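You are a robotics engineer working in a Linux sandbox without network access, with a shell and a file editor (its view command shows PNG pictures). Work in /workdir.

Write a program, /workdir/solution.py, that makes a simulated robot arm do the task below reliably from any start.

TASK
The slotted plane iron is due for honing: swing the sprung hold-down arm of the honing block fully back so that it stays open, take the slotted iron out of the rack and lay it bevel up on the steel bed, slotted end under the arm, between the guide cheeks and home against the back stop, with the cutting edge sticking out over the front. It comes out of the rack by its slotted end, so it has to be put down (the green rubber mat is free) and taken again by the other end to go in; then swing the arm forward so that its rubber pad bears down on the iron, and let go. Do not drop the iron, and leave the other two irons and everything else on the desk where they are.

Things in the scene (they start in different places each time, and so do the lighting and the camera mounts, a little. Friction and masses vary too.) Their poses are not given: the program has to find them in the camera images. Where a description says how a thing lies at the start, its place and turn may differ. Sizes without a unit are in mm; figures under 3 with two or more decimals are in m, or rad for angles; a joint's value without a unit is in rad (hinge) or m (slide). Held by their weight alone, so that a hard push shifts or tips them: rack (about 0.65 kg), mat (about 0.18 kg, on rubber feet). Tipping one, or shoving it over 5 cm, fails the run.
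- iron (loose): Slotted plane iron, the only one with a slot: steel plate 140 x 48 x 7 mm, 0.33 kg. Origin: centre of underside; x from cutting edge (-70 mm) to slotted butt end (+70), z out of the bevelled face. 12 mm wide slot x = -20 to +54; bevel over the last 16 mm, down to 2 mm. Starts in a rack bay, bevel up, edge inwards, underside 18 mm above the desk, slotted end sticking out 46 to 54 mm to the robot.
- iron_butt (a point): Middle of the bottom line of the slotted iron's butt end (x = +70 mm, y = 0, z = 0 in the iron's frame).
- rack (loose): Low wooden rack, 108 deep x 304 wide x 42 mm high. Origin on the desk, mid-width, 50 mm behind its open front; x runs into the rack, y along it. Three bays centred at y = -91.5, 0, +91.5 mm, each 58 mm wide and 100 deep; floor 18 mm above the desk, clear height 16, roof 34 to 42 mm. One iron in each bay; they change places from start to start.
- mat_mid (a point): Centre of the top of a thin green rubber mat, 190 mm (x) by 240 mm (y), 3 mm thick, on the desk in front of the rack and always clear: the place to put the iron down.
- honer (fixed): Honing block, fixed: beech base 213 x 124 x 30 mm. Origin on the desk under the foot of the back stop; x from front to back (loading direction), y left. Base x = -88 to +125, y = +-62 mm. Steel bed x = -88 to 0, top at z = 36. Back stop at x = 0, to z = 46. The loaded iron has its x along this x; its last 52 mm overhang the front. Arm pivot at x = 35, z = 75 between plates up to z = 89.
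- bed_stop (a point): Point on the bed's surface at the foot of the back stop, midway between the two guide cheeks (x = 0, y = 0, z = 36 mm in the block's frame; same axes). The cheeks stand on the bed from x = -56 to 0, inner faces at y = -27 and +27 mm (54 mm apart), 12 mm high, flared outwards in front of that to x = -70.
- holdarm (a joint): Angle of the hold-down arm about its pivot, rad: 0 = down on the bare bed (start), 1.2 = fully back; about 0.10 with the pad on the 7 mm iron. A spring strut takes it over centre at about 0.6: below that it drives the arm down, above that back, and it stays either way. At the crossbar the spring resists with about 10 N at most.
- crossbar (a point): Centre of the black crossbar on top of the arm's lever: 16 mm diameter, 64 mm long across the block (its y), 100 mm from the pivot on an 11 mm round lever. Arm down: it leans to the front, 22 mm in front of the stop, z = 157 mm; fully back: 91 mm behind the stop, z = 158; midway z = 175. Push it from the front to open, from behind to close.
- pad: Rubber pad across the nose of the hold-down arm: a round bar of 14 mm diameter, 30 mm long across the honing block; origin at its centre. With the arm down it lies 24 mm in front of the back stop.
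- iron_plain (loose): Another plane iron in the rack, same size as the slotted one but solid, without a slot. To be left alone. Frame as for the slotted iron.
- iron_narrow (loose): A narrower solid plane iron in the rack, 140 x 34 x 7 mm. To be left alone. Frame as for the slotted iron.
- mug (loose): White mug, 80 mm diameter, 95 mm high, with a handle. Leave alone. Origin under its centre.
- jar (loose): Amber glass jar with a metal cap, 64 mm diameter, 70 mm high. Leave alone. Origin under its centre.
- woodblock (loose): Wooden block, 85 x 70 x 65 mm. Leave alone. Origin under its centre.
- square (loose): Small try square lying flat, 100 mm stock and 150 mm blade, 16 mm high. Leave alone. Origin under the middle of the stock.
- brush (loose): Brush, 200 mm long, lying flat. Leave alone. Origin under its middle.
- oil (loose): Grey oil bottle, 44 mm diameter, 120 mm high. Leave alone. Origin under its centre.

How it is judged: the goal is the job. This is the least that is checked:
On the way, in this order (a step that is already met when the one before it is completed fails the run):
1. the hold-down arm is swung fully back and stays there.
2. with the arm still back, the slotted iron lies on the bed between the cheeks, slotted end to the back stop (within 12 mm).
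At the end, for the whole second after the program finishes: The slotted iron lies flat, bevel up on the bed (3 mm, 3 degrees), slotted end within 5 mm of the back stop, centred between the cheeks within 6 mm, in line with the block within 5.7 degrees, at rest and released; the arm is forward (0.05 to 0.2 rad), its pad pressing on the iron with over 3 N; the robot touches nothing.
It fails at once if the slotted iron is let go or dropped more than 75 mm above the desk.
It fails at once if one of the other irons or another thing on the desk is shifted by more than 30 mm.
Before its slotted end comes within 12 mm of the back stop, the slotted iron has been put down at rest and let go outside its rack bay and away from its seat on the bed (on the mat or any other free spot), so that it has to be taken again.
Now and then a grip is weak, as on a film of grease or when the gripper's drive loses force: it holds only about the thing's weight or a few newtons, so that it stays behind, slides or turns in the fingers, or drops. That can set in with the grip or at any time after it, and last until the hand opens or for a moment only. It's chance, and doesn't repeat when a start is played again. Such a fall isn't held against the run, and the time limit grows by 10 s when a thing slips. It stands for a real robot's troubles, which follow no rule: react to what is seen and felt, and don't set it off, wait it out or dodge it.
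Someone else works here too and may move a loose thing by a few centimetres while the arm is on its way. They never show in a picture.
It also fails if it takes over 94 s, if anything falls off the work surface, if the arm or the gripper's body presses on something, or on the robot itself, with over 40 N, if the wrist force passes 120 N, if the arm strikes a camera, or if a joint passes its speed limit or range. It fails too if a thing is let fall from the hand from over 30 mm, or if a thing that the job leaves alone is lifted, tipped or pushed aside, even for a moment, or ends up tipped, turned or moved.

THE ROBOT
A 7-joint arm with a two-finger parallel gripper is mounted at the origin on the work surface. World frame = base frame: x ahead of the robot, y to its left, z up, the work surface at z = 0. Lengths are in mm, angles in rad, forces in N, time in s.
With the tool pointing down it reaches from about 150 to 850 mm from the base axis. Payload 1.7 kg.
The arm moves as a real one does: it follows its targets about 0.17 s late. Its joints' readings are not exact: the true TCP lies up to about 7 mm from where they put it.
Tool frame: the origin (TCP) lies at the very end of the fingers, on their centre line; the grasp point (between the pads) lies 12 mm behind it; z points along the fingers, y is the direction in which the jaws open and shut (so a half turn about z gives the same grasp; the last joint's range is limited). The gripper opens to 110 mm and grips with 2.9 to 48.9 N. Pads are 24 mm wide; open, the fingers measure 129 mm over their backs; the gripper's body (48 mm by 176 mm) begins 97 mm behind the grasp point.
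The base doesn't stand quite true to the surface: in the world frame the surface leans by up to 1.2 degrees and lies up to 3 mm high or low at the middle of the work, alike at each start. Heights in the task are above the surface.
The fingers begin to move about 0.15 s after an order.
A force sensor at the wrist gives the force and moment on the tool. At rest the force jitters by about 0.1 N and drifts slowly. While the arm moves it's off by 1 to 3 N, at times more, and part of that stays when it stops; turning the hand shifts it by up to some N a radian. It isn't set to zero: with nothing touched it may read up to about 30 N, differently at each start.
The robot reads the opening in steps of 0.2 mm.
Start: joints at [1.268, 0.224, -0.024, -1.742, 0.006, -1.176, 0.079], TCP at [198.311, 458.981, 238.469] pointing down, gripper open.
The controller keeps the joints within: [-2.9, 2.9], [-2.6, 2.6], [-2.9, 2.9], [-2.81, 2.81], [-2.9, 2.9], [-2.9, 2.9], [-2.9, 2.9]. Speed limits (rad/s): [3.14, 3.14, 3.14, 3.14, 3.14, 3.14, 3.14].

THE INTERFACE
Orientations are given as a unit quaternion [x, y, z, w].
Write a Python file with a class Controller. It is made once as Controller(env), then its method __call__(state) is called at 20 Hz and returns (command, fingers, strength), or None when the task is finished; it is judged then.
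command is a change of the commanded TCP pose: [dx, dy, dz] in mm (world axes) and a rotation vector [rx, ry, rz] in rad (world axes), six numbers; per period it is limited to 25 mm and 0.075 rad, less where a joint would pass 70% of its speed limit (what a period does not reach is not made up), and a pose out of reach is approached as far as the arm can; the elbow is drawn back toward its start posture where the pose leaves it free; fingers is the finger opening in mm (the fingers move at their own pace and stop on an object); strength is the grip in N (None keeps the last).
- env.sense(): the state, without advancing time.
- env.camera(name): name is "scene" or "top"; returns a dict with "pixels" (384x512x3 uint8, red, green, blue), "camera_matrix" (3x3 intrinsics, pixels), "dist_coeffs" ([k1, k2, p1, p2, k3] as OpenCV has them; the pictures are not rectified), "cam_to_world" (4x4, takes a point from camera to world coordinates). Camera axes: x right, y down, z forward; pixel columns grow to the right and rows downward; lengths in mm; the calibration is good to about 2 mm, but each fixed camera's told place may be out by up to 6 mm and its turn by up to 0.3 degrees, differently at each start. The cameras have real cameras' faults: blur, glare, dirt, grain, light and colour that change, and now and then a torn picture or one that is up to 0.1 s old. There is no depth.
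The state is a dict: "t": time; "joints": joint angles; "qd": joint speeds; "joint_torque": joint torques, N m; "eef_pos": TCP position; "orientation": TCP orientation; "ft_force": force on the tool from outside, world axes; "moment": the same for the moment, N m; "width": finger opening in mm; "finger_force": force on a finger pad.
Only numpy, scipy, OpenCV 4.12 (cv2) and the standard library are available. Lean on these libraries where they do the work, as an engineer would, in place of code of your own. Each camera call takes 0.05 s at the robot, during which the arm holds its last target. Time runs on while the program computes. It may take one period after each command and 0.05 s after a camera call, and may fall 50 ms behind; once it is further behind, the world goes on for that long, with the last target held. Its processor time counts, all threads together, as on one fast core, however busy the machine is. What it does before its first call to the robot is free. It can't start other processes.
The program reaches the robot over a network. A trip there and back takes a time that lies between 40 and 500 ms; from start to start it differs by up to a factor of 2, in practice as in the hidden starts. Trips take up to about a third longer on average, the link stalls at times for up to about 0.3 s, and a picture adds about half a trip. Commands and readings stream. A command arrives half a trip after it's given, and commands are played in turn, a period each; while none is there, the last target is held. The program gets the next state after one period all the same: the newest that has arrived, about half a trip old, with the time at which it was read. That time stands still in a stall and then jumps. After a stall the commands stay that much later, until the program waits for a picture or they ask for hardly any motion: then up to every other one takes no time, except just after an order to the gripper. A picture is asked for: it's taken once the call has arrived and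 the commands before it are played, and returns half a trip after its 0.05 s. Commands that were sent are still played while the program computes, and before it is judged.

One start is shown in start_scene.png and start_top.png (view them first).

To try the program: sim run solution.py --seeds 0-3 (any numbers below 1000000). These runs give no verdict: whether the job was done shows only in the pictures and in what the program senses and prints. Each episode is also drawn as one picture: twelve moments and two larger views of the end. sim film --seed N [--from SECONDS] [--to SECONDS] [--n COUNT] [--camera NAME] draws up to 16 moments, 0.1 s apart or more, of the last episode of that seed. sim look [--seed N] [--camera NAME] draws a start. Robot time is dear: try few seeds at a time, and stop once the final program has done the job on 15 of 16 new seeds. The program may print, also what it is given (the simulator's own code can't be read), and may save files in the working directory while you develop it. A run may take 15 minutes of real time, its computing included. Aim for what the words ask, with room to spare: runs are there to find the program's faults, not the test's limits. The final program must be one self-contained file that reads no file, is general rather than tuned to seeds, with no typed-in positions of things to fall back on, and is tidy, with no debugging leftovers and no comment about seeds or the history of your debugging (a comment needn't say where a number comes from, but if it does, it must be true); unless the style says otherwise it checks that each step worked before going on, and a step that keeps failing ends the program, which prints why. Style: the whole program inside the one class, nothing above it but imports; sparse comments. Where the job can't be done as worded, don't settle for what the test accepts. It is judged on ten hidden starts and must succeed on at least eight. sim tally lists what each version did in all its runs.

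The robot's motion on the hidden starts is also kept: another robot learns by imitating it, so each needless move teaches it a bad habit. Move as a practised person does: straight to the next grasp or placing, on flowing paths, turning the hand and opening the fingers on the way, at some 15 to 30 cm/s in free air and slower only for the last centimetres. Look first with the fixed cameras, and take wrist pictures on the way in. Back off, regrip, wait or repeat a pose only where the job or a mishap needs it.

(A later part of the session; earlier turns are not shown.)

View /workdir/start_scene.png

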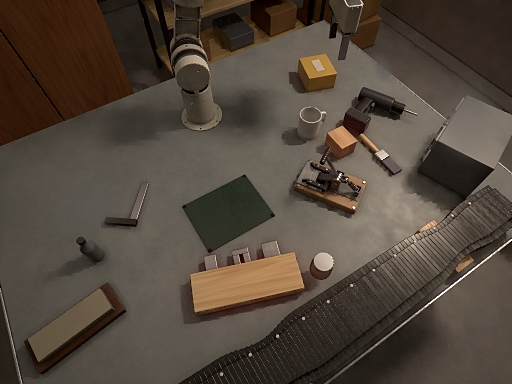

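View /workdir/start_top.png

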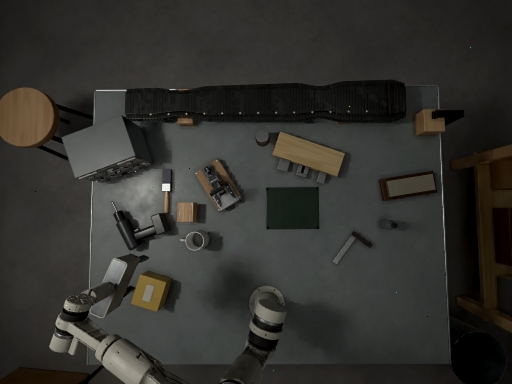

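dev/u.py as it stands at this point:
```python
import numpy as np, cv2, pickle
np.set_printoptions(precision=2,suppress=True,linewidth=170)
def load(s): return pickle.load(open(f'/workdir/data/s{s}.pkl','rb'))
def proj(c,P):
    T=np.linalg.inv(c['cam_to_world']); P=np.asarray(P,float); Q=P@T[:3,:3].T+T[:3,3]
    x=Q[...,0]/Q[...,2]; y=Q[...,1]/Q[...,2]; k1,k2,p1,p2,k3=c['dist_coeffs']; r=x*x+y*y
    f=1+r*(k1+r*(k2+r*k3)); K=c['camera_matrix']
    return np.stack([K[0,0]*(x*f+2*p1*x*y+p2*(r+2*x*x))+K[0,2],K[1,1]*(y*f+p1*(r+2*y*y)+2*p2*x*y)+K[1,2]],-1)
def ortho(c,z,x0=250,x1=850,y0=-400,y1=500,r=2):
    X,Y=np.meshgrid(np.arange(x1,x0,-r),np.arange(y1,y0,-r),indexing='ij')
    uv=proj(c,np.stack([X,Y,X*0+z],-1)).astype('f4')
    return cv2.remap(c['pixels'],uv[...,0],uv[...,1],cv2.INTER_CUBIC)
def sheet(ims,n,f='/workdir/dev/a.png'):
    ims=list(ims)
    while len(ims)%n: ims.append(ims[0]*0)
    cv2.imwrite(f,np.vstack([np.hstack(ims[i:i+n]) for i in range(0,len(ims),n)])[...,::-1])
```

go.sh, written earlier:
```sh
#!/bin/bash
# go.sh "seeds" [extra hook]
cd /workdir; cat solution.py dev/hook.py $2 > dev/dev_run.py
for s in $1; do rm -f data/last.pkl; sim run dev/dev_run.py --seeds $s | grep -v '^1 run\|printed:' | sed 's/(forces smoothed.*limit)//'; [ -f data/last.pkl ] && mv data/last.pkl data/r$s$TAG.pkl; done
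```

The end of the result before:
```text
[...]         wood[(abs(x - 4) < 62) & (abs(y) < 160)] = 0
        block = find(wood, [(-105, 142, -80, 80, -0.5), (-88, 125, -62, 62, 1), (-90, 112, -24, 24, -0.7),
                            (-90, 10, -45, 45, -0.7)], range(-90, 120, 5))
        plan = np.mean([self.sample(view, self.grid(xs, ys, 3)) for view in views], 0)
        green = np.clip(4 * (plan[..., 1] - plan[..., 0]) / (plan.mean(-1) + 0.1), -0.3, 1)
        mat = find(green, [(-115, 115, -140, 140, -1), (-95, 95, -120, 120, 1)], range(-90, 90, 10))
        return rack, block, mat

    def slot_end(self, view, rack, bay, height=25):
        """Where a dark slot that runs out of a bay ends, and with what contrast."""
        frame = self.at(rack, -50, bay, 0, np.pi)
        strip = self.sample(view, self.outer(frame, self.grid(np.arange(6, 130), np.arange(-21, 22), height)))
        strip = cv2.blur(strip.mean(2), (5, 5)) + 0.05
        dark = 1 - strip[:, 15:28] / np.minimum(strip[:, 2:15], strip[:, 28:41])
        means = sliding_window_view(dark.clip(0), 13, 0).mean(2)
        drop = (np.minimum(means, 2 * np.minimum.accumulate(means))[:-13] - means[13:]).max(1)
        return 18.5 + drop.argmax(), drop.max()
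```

```bash
cd /workdir && md5sum solution.py && sim run solution.py --seeds 200-203
```

```text
63b72b3230b861f11cef47f23e1b43e5  solution.py
seed 200: ran (26.31 s, 0.17 s of it while the program computed)
  peaks (forces smoothed over 0.04 s; joint_speed as a share of its limit): {'wrist_N': 9.5, 'joint_speed': 0.35}
  printed:
    The iron is against the back stop and the arm is down on it.
seed 201: ran (26.17 s, 0.16 s of it while the program computed)
  peaks (forces smoothed over 0.04 s; joint_speed as a share of its limit): {'wrist_N': 9.16, 'joint_speed': 0.39}
  printed:
    The iron is against the back stop and the arm is down on it.
seed 202: ran (26.67 s, 0.16 s of it while the program computed)
  peaks (forces smoothed over 0.04 s; joint_speed as a share of its limit): {'wrist_N': 9.28, 'joint_speed': 0.38}
  printed:
    The iron is against the back stop and the arm is down on it.
seed 203: ran (26.98 s, 0.16 s of it while the program computed)
  peaks (forces smoothed over 0.04 s; joint_speed as a share of its limit): {'wrist_N': 9.3, 'joint_speed': 0.34}
  printed:
    The iron is against the back stop and the arm is down on it.
seed 200 drawn, picture: /workdir/pics/film_57_200.png
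seed 201 drawn, picture: /workdir/pics/film_57_201.png
seed 202 drawn, picture: /workdir/pics/film_57_202.png
seed 203 drawn, picture: /workdir/pics/film_57_203.png
4 run
```

View /workdir/pics/film_57_200.png

View /workdir/pics/film_58_201.png

```bash
cd /workdir && ls pics | grep -E "_20[0-3]"
```

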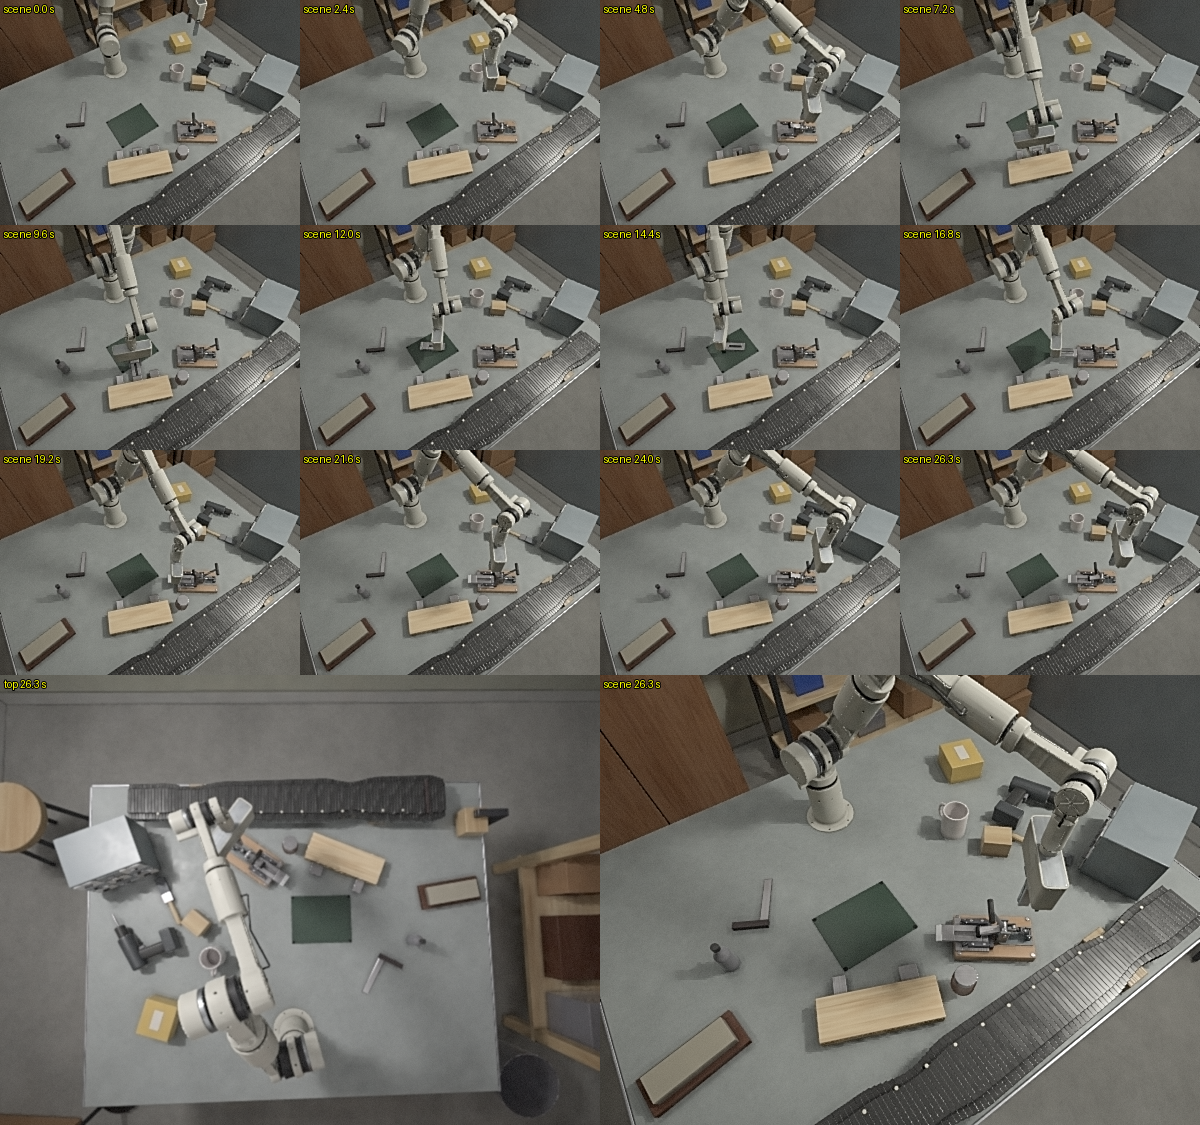

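```text
The path /workdir/pics/film_58_201.png does not exist. Please provide a valid path.
```

```text
film_57_200.png
film_57_201.png
film_57_202.png
film_57_203.png
```

View /workdir/pics/film_57_201.png

View /workdir/pics/film_57_202.png

View /workdir/pics/film_57_203.png

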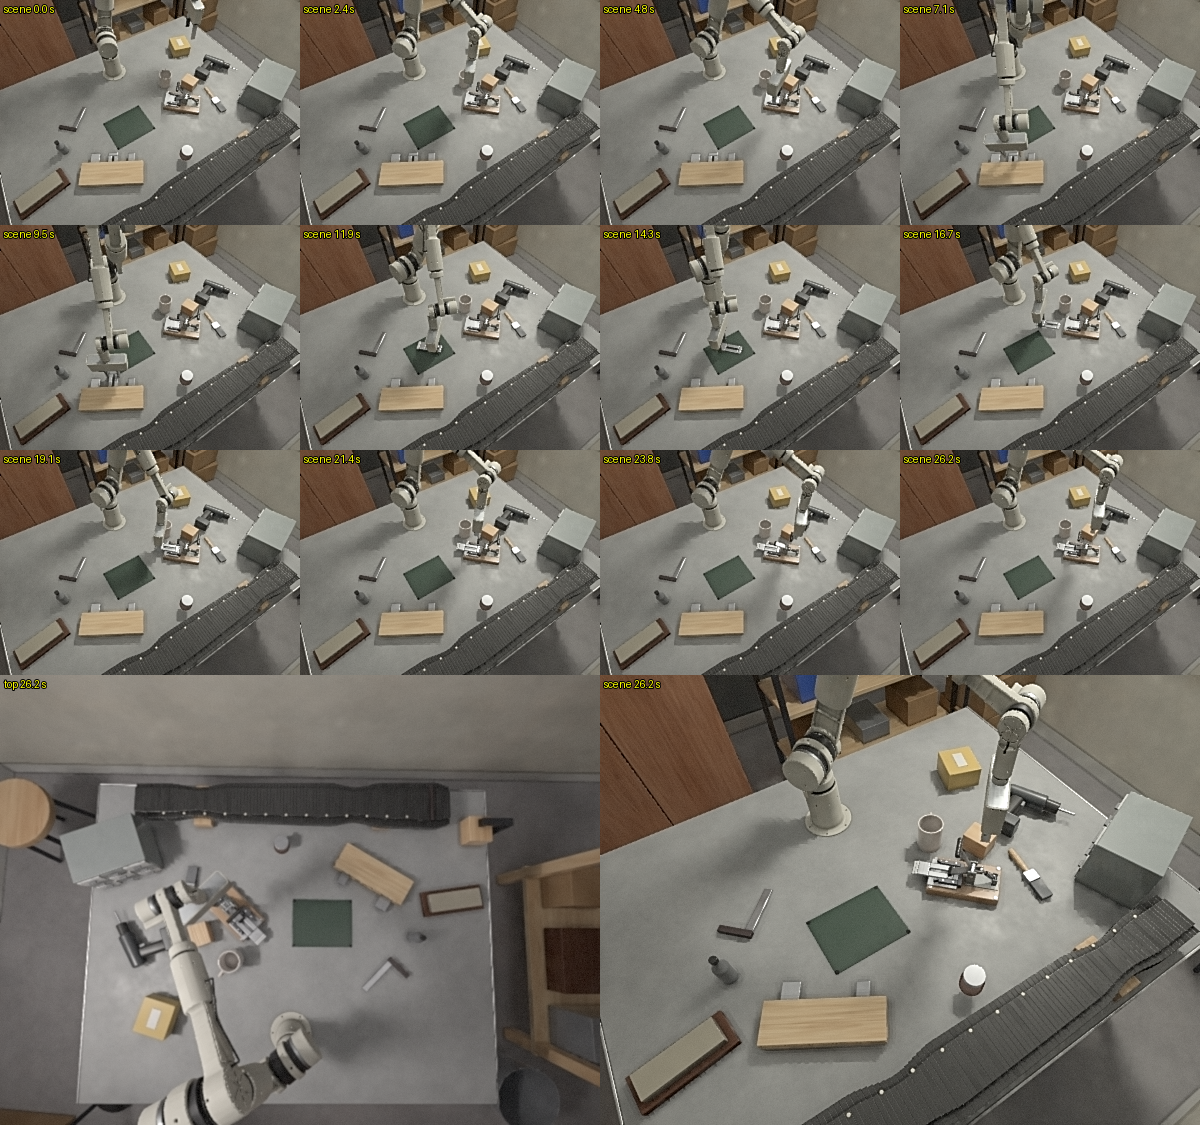

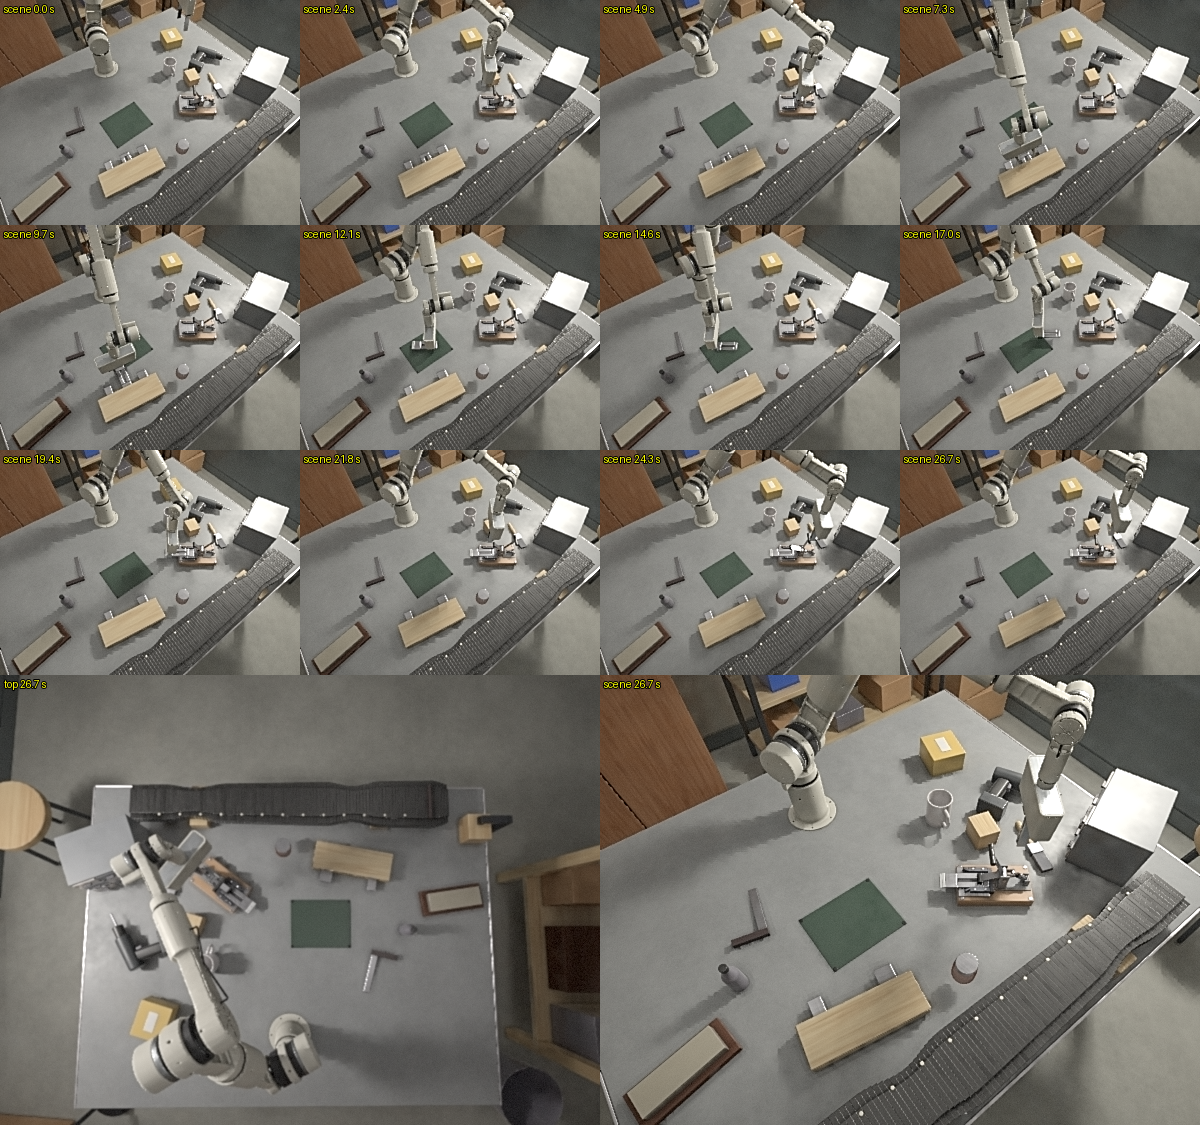

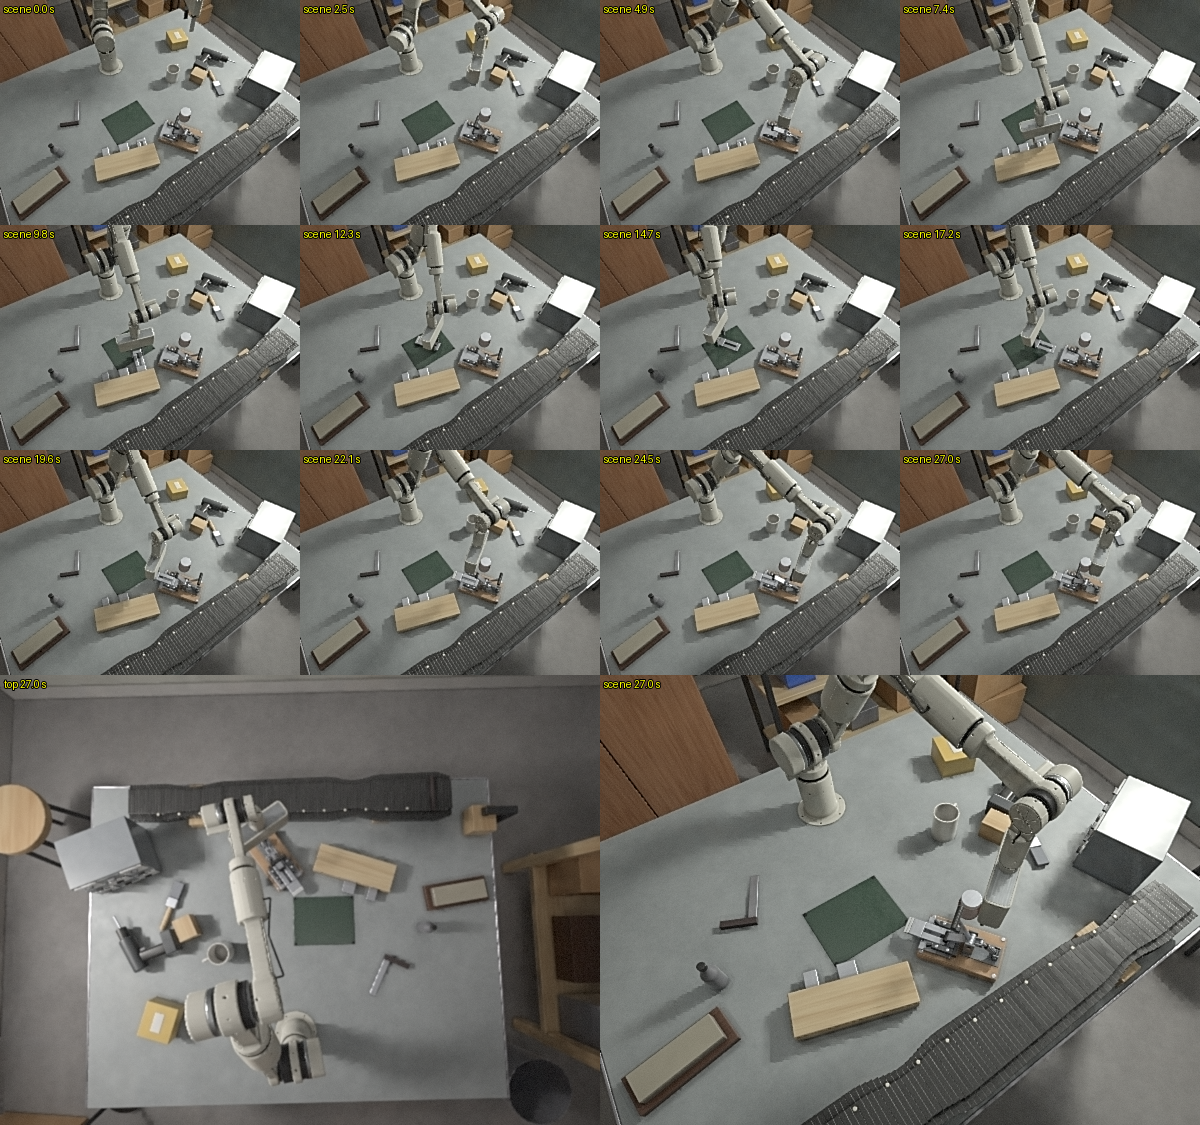

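```bash
cd /workdir/dev && cat tr.py | head -30; ls ../data data 2>/dev/null | head -60; cat go.sh
```

```text
from u import *
import sys
L,P=pickle.load(open(f'/workdir/data/r{sys.argv[1]}.pkl','rb')); a,b,n=float(sys.argv[2]),float(sys.argv[3]),int(sys.argv[4])
for l in L[::n]:
    if a<=l['t']<=b:
        c,s=np.cos(l['hand'][3]),np.sin(l['hand'][3]); R=np.array([[c,-s,0],[s,c,0],[0,0,1]])
        f=lambda v,p:' '.join(f'%.{p}f'%x for x in v)
        print('%.2f'%l['t'],l['where'],'|',f(l['hand'][:3],1),f(l['hand'][3:4],2),'| e',f((l['target']-l['hand'])[:3]@R,1),'| F',f((l['force']-L[0]['force'])@R,1),'| M',f((l['mom']-L[0]['mom'])@R,2),'| w %.1f %.0f'%(l['width'],l['finger_force']))
../data:
ex.pkl
ex1.pkl
ex2_0.pkl
ex2_3.pkl
ex2_9.pkl
r0.pkl
r1.pkl
r10.pkl
r10a.pkl
r11.pkl
r14.pkl
r16.pkl
r18.pkl
r2.pkl
r3.pkl
r30.pkl
r31.pkl
r32.pkl
r33.pkl
r4.pkl
r4a.pkl
r5.pkl
r7.pkl
r7a.pkl
r8.pkl
r8a.pkl
r9.pkl
r9a.pkl
s0.pkl
s1.pkl
s10.pkl
s11.pkl
s12.pkl
s13.pkl
s14.pkl
s15.pkl
s16.pkl
s17.pkl
s18.pkl
s19.pkl
s2.pkl
s20.pkl
s21.pkl
s22.pkl
s23.pkl
s3.pkl
s4.pkl
s5.pkl
s6.pkl
s7.pkl
s8.pkl
s9.pkl
#!/bin/bash
# go.sh "seeds" [extra hook]
cd /workdir; cat solution.py dev/hook.py $2 > dev/dev_run.py
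for s in $1; do rm -f data/last.pkl; sim run dev/dev_run.py --seeds $s | grep -v '^1 run\|printed:' | sed 's/(forces smoothed.*limit)//'; [ -f data/last.pkl ] && mv data/last.pkl data/r$s$TAG.pkl; done
```

```bash
cd /workdir/dev && python3 -c "
from u import *
for s in [0,1,2,3,5,14,16,18,30,31,32,33]:
    L,P=pickle.load(open(f'/workdir/data/r{s}.pkl','rb'))[:2]
    q=np.array([l['joints'] for l in L]); y=np.array([l['hand'][3] for l in L])
    print(s,'q7',q[:,6].min().round(2),q[:,6].max().round(2),'q3',q[:,2].min().round(2),q[:,2].max().round(2),'q5',q[:,4].min().round(2),q[:,4].max().round(2),'yaw',y[0].round(2),y.min().round(2),y.max().round(2))
L,P=pickle.load(open(f'/workdir/data/r32.pkl','rb'))[:2]
for l in L[::20]: print(round(l['t'],1),l['where'],np.round(l['joints'],2),np.round(l['hand'],1))
"
```

```text
0 q7 -0.15 2.89 q3 -0.72 -0.02 q5 0.01 0.54 yaw 4.3 0.47 4.31
1 q7 -0.83 2.61 q3 -0.41 0.11 q5 -0.08 0.32 yaw 4.3 0.94 4.31
2 q7 -0.13 2.89 q3 -0.69 -0.02 q5 0.01 0.47 yaw 4.3 0.54 4.31
3 q7 -0.49 2.86 q3 -0.46 0.05 q5 -0.04 0.36 yaw 4.3 0.75 4.31
5 q7 -0.81 2.62 q3 -0.46 0.09 q5 -0.06 0.36 yaw 4.3 0.97 4.31
14 q7 -0.81 2.65 q3 -0.41 0.06 q5 -0.04 0.25 yaw 4.3 0.99 4.31
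16 q7 -0.66 2.76 q3 -0.5 0.11 q5 -0.09 0.4 yaw 4.3 0.66 4.31
18 q7 -0.13 2.89 q3 -0.77 -0.02 q5 -0.0 0.5 yaw 4.3 0.61 4.31
30 q7 -0.68 2.88 q3 -0.45 0.11 q5 -0.08 0.35 yaw 4.3 0.94 4.31
31 q7 -0.43 2.89 q3 -0.7 -0.01 q5 0.0 0.35 yaw 4.3 0.73 4.31
32 q7 -0.25 2.89 q3 -1.41 -0.02 q5 0.01 0.76 yaw 4.3 0.65 4.31
33 q7 -0.41 2.89 q3 -1.01 -0.02 q5 0.01 0.43 yaw 4.3 0.62 4.31
0.0 survey [ 1.27  0.22 -0.02 -1.74  0.01 -1.18  0.08] [193.9 456.2 242.3   4.3  -0. ]
1.4 open_arm/push/move [ 1.13  0.13 -0.16 -1.94  0.03 -1.08  0.05] [261.4 325.2 209.4   4.1  -0. ]
2.4 open_arm/push/move [ 0.86  0.25 -0.25 -2.06  0.08 -0.87 -0.09] [347.9 205.9 123.8   3.8   0. ]
3.4 open_arm/push/move [ 0.79  0.28 -0.18 -1.91  0.06 -0.97 -0.07] [387.8 237.6 154.8   3.8   0. ]
4.4 open_arm/push/move [ 0.63  0.36 -0.16 -1.78  0.06 -1.03 -0.11] [461.9 206.6 167.    3.7  -0. ]
5.4 open_arm/push/move [ 0.2   0.56 -0.19 -1.62  0.1  -0.99 -0.24] [582.4  -9.8 114.5   3.4   0. ]
6.5 unload/take/move [ 0.06  0.66 -0.12 -1.59  0.07 -0.91 -0.23] [611.4 -59.5  55.    3.3  -0. ]
7.5 unload/take/wait [ 0.01  0.7  -0.07 -1.62  0.05 -0.84 -0.22] [612.2 -67.5  19.7   3.3   0. ]
8.6 unload/move [-0.01  0.67 -0.05 -1.67  0.02 -0.82 -0.2 ] [595.5 -69.2  22.6   3.3   0. ]
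9.5 unload/move [-0.02  0.51 -0.1  -1.96  0.06 -0.69 -0.16] [480.7 -95.5  28.2   3.2   0. ]
10.6 unload/move [ 0.15  0.54 -0.34 -1.96  0.25 -0.7   0.83] [458.7 -98.5  29.6   2.   -0. ]
11.6 unload/move [ 0.28  0.59 -0.52 -1.96  0.42 -0.71  1.88] [444.7 -98.8  29.4   0.8   0. ]
12.5 load/approach/move [ 0.19  0.59 -0.39 -2.    0.34 -0.64  2.07] [442.3 -98.2   5.4   0.7  -0. ]
13.6 load/approach/look/settle/wait [ 0.07  0.49 -0.32 -2.09  0.23 -0.61  2.07] [ 403.2 -127.8   18.1    0.7   -0. ]
14.9 load/take/move [-0.06  0.45 -0.24 -2.16  0.17 -0.56  2.06] [ 373.5 -151.2   12.1    0.7    0. ]
15.9 load/recover/wait [-0.1   0.44 -0.2  -2.17  0.13 -0.56  2.1 ] [ 371.9 -150.5   12.2    0.7   -0. ]
16.9 load/recover/move [-0.12  0.43 -0.17 -2.18  0.1  -0.55  2.13] [ 372.2 -149.1   10.3    0.7   -0. ]
17.9 load/approach/move [-0.14  0.42 -0.15 -2.18  0.08 -0.56  2.15] [ 370.8 -148.7   12.1    0.7   -0. ]
19.2 load/take/move [-0.15  0.38 -0.14 -2.17  0.06 -0.6   2.17] [ 373.9 -149.3   31.4    0.7    0. ]
20.2 load/move [-0.16  0.43 -0.11 -2.19  0.06 -0.54  2.17] [ 373.7 -148.5    4.7    0.6    0. ]
21.2 load/move [ 0.    0.3  -0.13 -2.3   0.04 -0.57  2.34] [339.1 -84.7  34.6   0.6  -0. ]
22.2 load/look/settle/wait [ 0.7   0.15 -0.25 -2.46  0.07 -0.56  2.88] [249.5  77.9  45.2   0.7  -0. ]
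23.2 load/look/settle/wait [ 1.1   0.22 -0.53 -2.42  0.21 -0.56  2.89] [234.2 109.5  45.9   0.7  -0. ]
24.3 load/slide_home [ 1.09  0.24 -0.52 -2.4   0.22 -0.57  2.88] [241.  114.3  45.9   0.7   0. ]
25.3 load/slide_home [ 1.01  0.35 -0.46 -2.28  0.27 -0.59  2.84] [289.7 151.7  40.1   0.7   0. ]
26.3 load/slide_home [ 0.99  0.39 -0.44 -2.22  0.28 -0.61  2.83] [309.5 166.9  37.9   0.7  -0. ]
27.3 _close/close_arm/push/move [ 1.01  0.37 -0.46 -2.22  0.28 -0.63  2.84] [308.4 166.2  45.    0.7  -0. ]
28.3 _close/close_arm/push/move [ 1.14  0.42 -0.65 -1.77  0.29 -1.07  2.87] [404.5 243.  182.7   0.7   0. ]
29.3 _close/close_arm/push/move [ 0.98  0.68 -0.54 -1.52  0.37 -1.07  2.84] [497.5 314.3 123.9   0.7  -0. ]
30.3 _close/close_arm/push/move [ 1.04  0.57 -0.59 -1.62  0.35 -1.07  2.84] [459.4 286.1 156.2   0.7   0. ]
31.3 _close/move [ 1.11  0.49 -0.66 -1.64  0.32 -1.14  2.85] [435.  266.6 199.7   0.7   0. ]
32.6 _close/move [ 1.7   0.67 -1.24 -1.55  0.63 -1.4   2.89] [310.3 357.  275.    0.7  -0. ]
```

```bash
cd /workdir && sim run solution.py --seeds 204-207
```

```text
seed 204: ran (28.12 s, 0.16 s of it while the program computed)
  peaks (forces smoothed over 0.04 s; joint_speed as a share of its limit): {'wrist_N': 9.27, 'joint_speed': 0.37}
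  printed:
    The iron is against the back stop and the arm is down on it.
seed 205: ran (31.52 s, 0.16 s of it while the program computed)
  peaks (forces smoothed over 0.04 s; joint_speed as a share of its limit): {'wrist_N': 9.27, 'joint_speed': 0.44}
  printed:
    unload: the iron slipped on its way to the mat
    The iron is against the back stop and the arm is down on it.
seed 206: ran (26.65 s, 0.17 s of it while the program computed)
  peaks (forces smoothed over 0.04 s; joint_speed as a share of its limit): {'wrist_N': 9.24, 'joint_speed': 0.37}
  printed:
    The iron is against the back stop and the arm is down on it.
seed 207: ran (32.92 s, 0.28 s of it while the program computed)
  peaks (forces smoothed over 0.04 s; joint_speed as a share of its limit): {'wrist_N': 14.58, 'joint_speed': 0.41}
  printed:
    unload: the iron slipped on its way to the mat
    The iron is against the back stop and the arm is down on it.
seed 204 drawn, picture: /workdir/pics/film_61_204.png
seed 205 drawn, picture: /workdir/pics/film_61_205.png
seed 206 drawn, picture: /workdir/pics/film_61_206.png
seed 207 drawn, picture: /workdir/pics/film_61_207.png
4 run
```

View /workdir/pics/film_61_204.png

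View /workdir/pics/film_61_205.png

View /workdir/pics/film_61_206.png

View /workdir/pics/film_61_207.png

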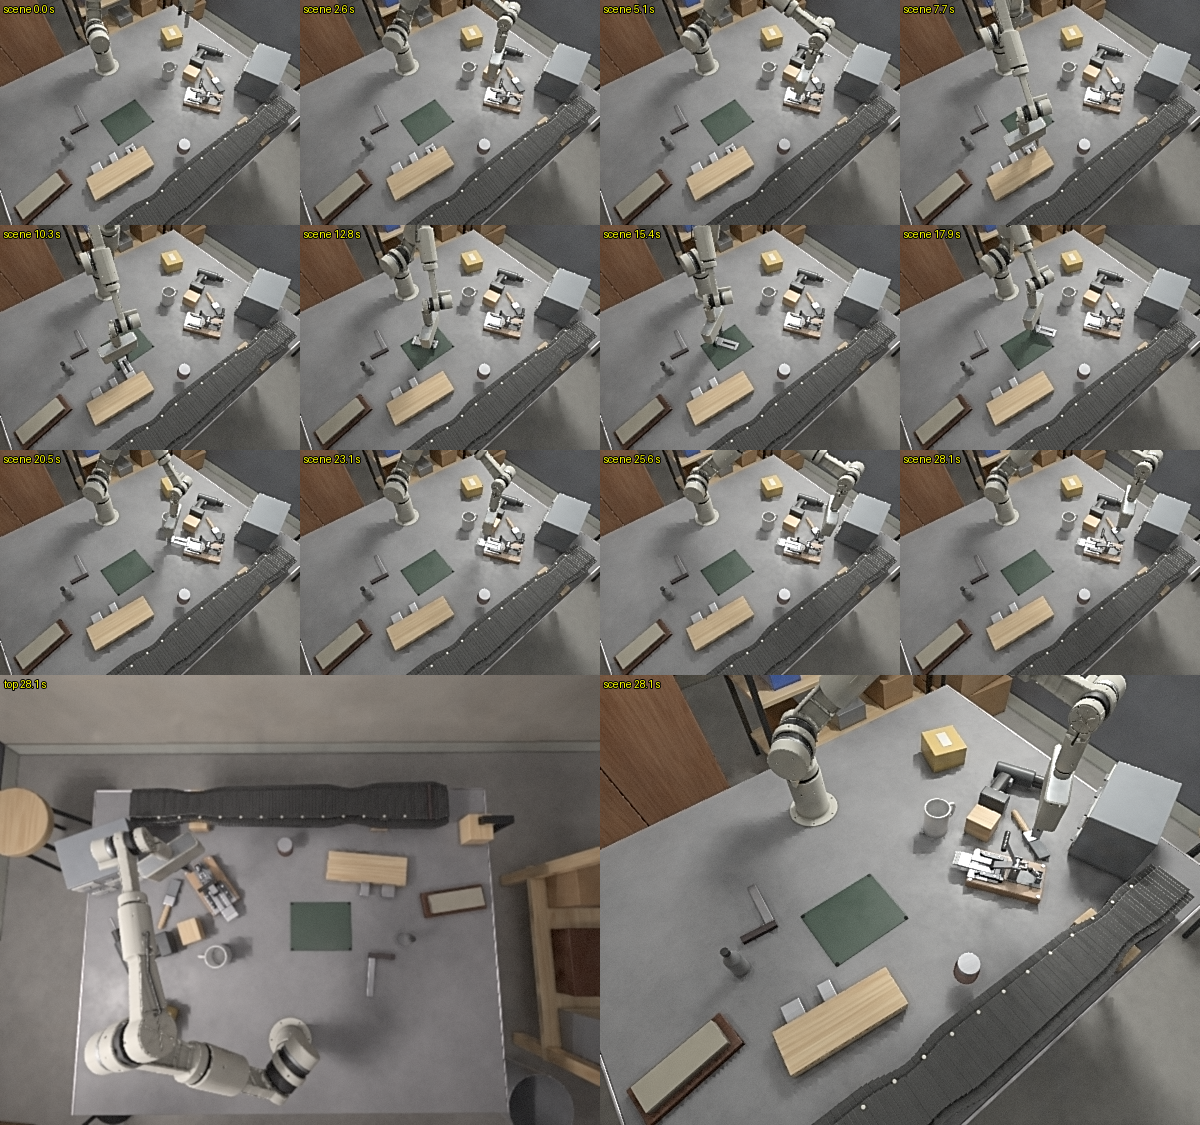

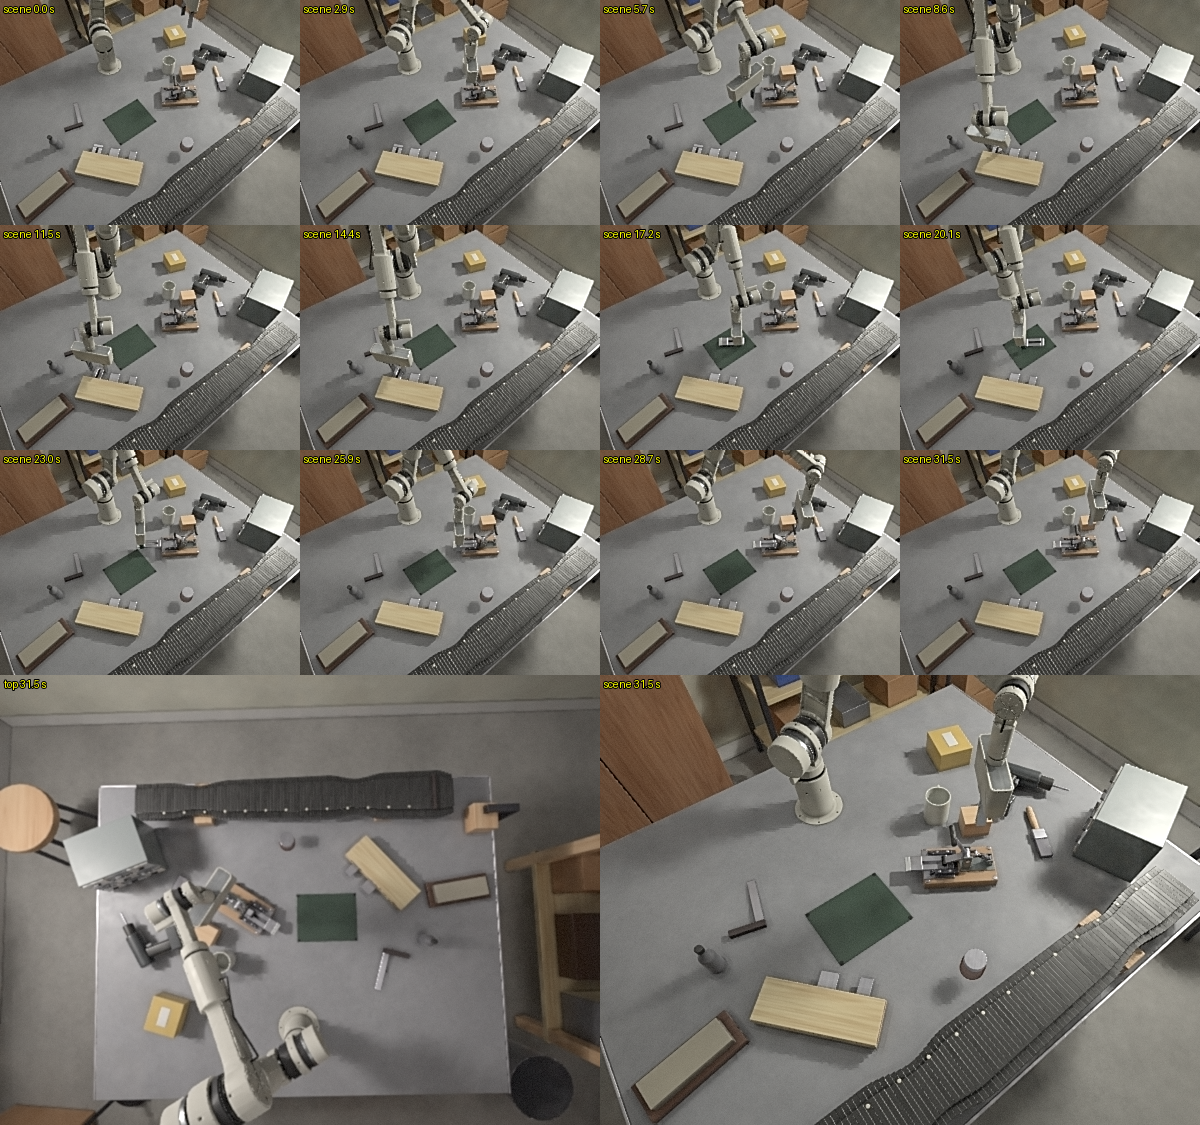

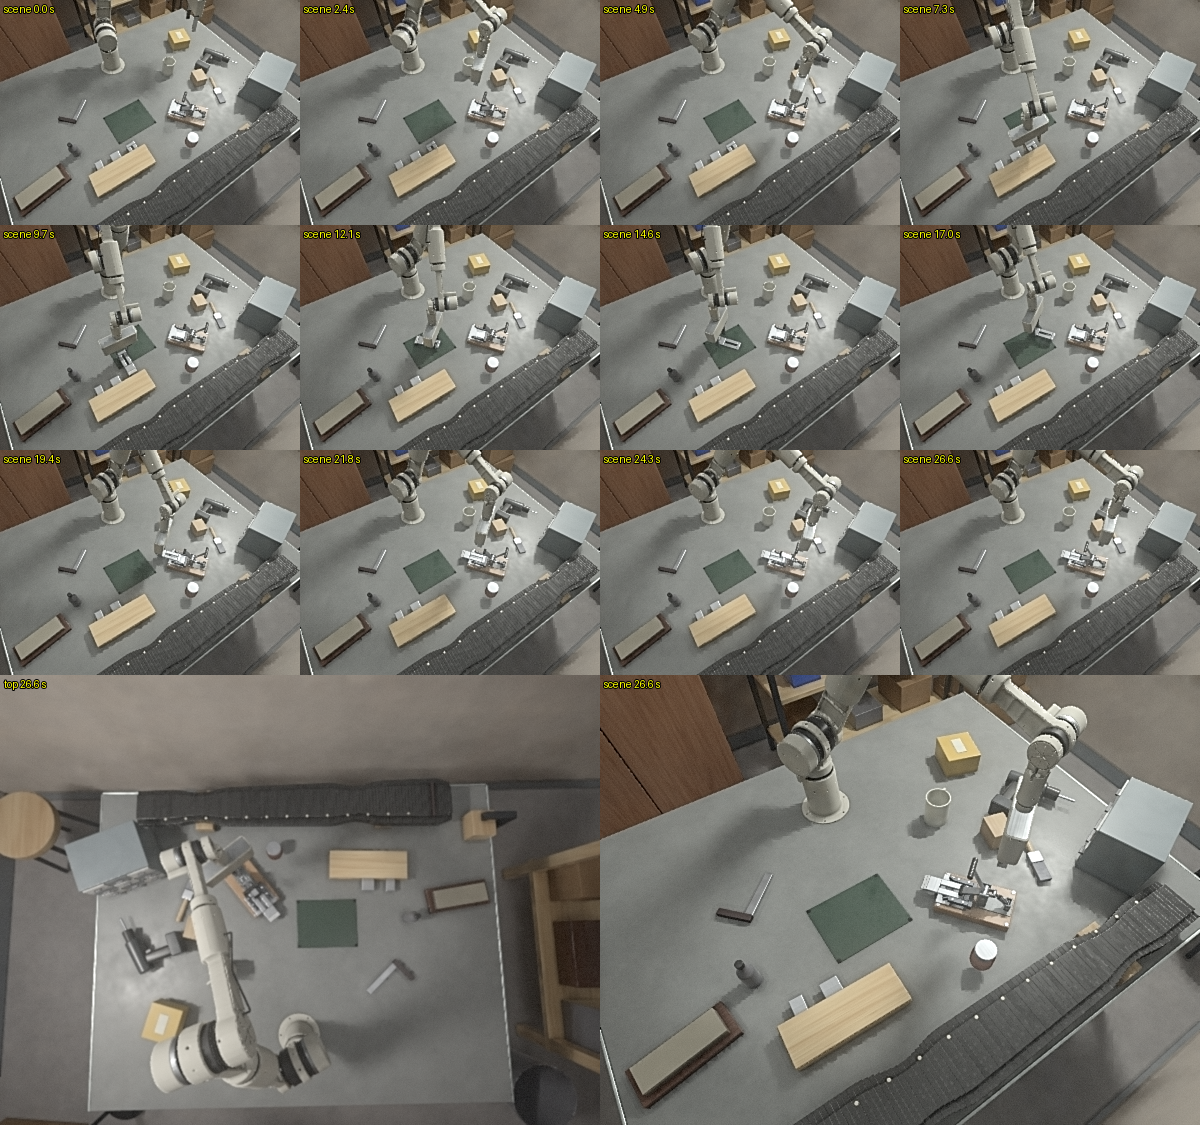

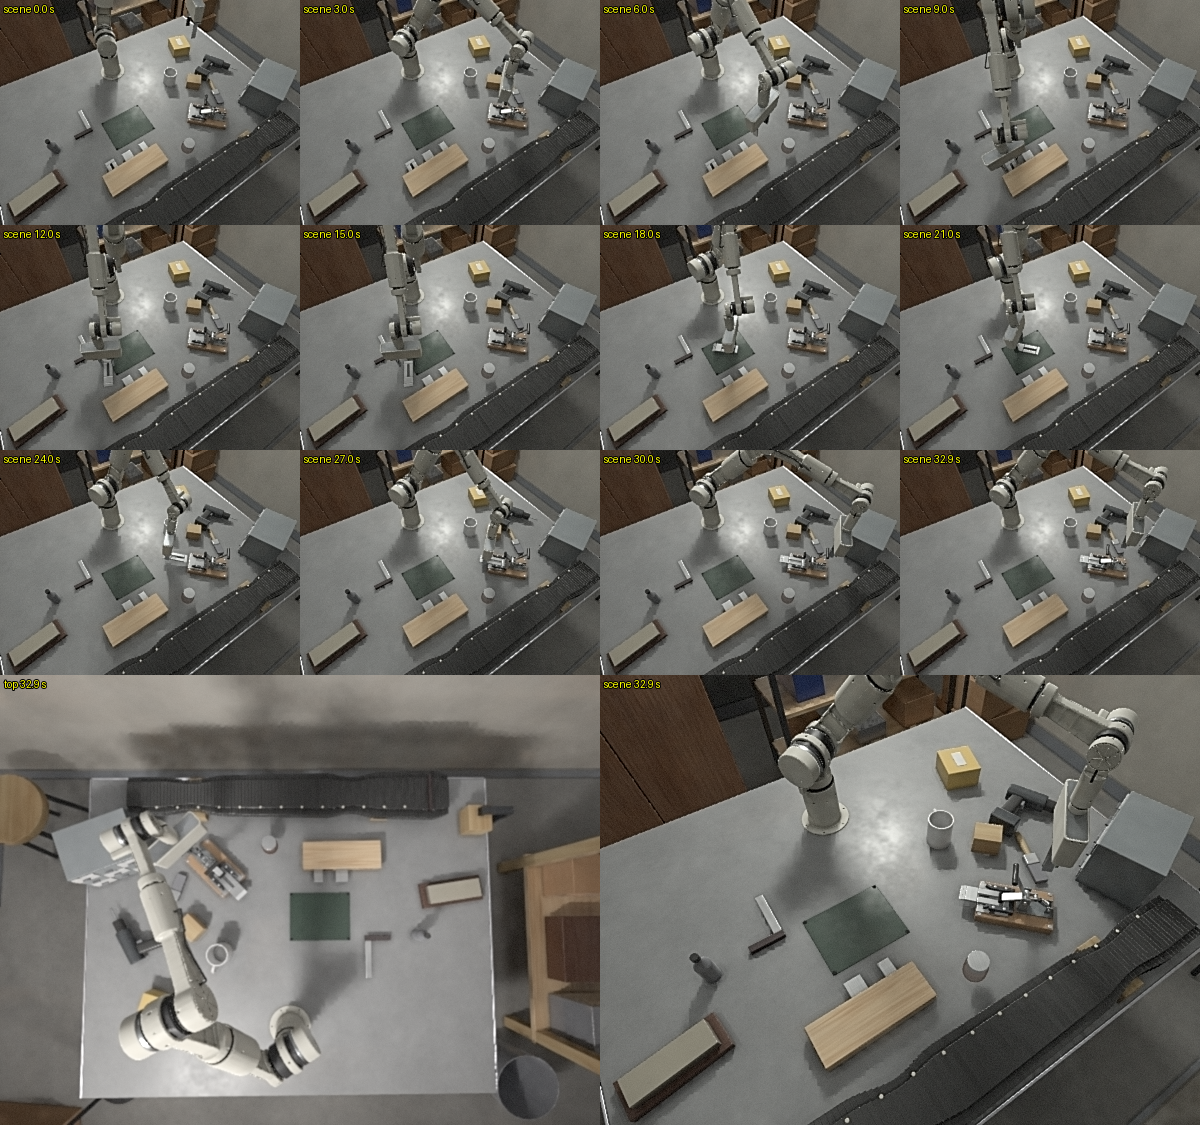

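```bash
cd /workdir/dev && ls; cat u.py; ls ../pics | head -20; ls ../pics | wc -l; sim --help 2>&1 | head -30
```

```text
R.pkl
a.png
av.py
b.png
dev_run.py
end.py
es.py
ev.py
ex1.py
ex2.py
f.sh
go.sh
grab.py
hook.py
looks.txt
mk.py
mv.py
ov.py
rp.py
st.py
t1.py
t2.py
t3.py
t4.py
t5.py
t6.py
t7.py
t8.py
t9.py
tr.py
u.py
v1.py
verbose.py
vis.py
vp.py
import numpy as np, cv2, pickle
np.set_printoptions(precision=2,suppress=True,linewidth=170)
def load(s): return pickle.load(open(f'/workdir/data/s{s}.pkl','rb'))
def proj(c,P):
    T=np.linalg.inv(c['cam_to_world']); P=np.asarray(P,float); Q=P@T[:3,:3].T+T[:3,3]
    x=Q[...,0]/Q[...,2]; y=Q[...,1]/Q[...,2]; k1,k2,p1,p2,k3=c['dist_coeffs']; r=x*x+y*y
    f=1+r*(k1+r*(k2+r*k3)); K=c['camera_matrix']
    return np.stack([K[0,0]*(x*f+2*p1*x*y+p2*(r+2*x*x))+K[0,2],K[1,1]*(y*f+p1*(r+2*y*y)+2*p2*x*y)+K[1,2]],-1)
def ortho(c,z,x0=250,x1=850,y0=-400,y1=500,r=2):
    X,Y=np.meshgrid(np.arange(x1,x0,-r),np.arange(y1,y0,-r),indexing='ij')
    uv=proj(c,np.stack([X,Y,X*0+z],-1)).astype('f4')
    return cv2.remap(c['pixels'],uv[...,0],uv[...,1],cv2.INTER_CUBIC)
def sheet(ims,n,f='/workdir/dev/a.png'):
    ims=list(ims)
    while len(ims)%n: ims.append(ims[0]*0)
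    cv2.imwrite(f,np.vstack([np.hstack(ims[i:i+n]) for i in range(0,len(ims),n)])[...,::-1])
film_27_1.png
film_28_0.png
film_29_3.png
film_30_9.png
film_31_3.png
film_32_3.png
film_33_0.png
film_34_1.png
film_35_2.png
film_36_5.png
film_37_18.png
film_38_2.png
film_39_18.png
film_40_14.png
film_41_16.png
film_42_4.png
film_43_7.png
film_44_8.png
film_45_9.png
film_46_10.png
39
usage: sim [-h] {run,look,film,tally} ...

positional arguments:
  {run,look,film,tally}

options:
  -h, --help            show this help message and exit
```

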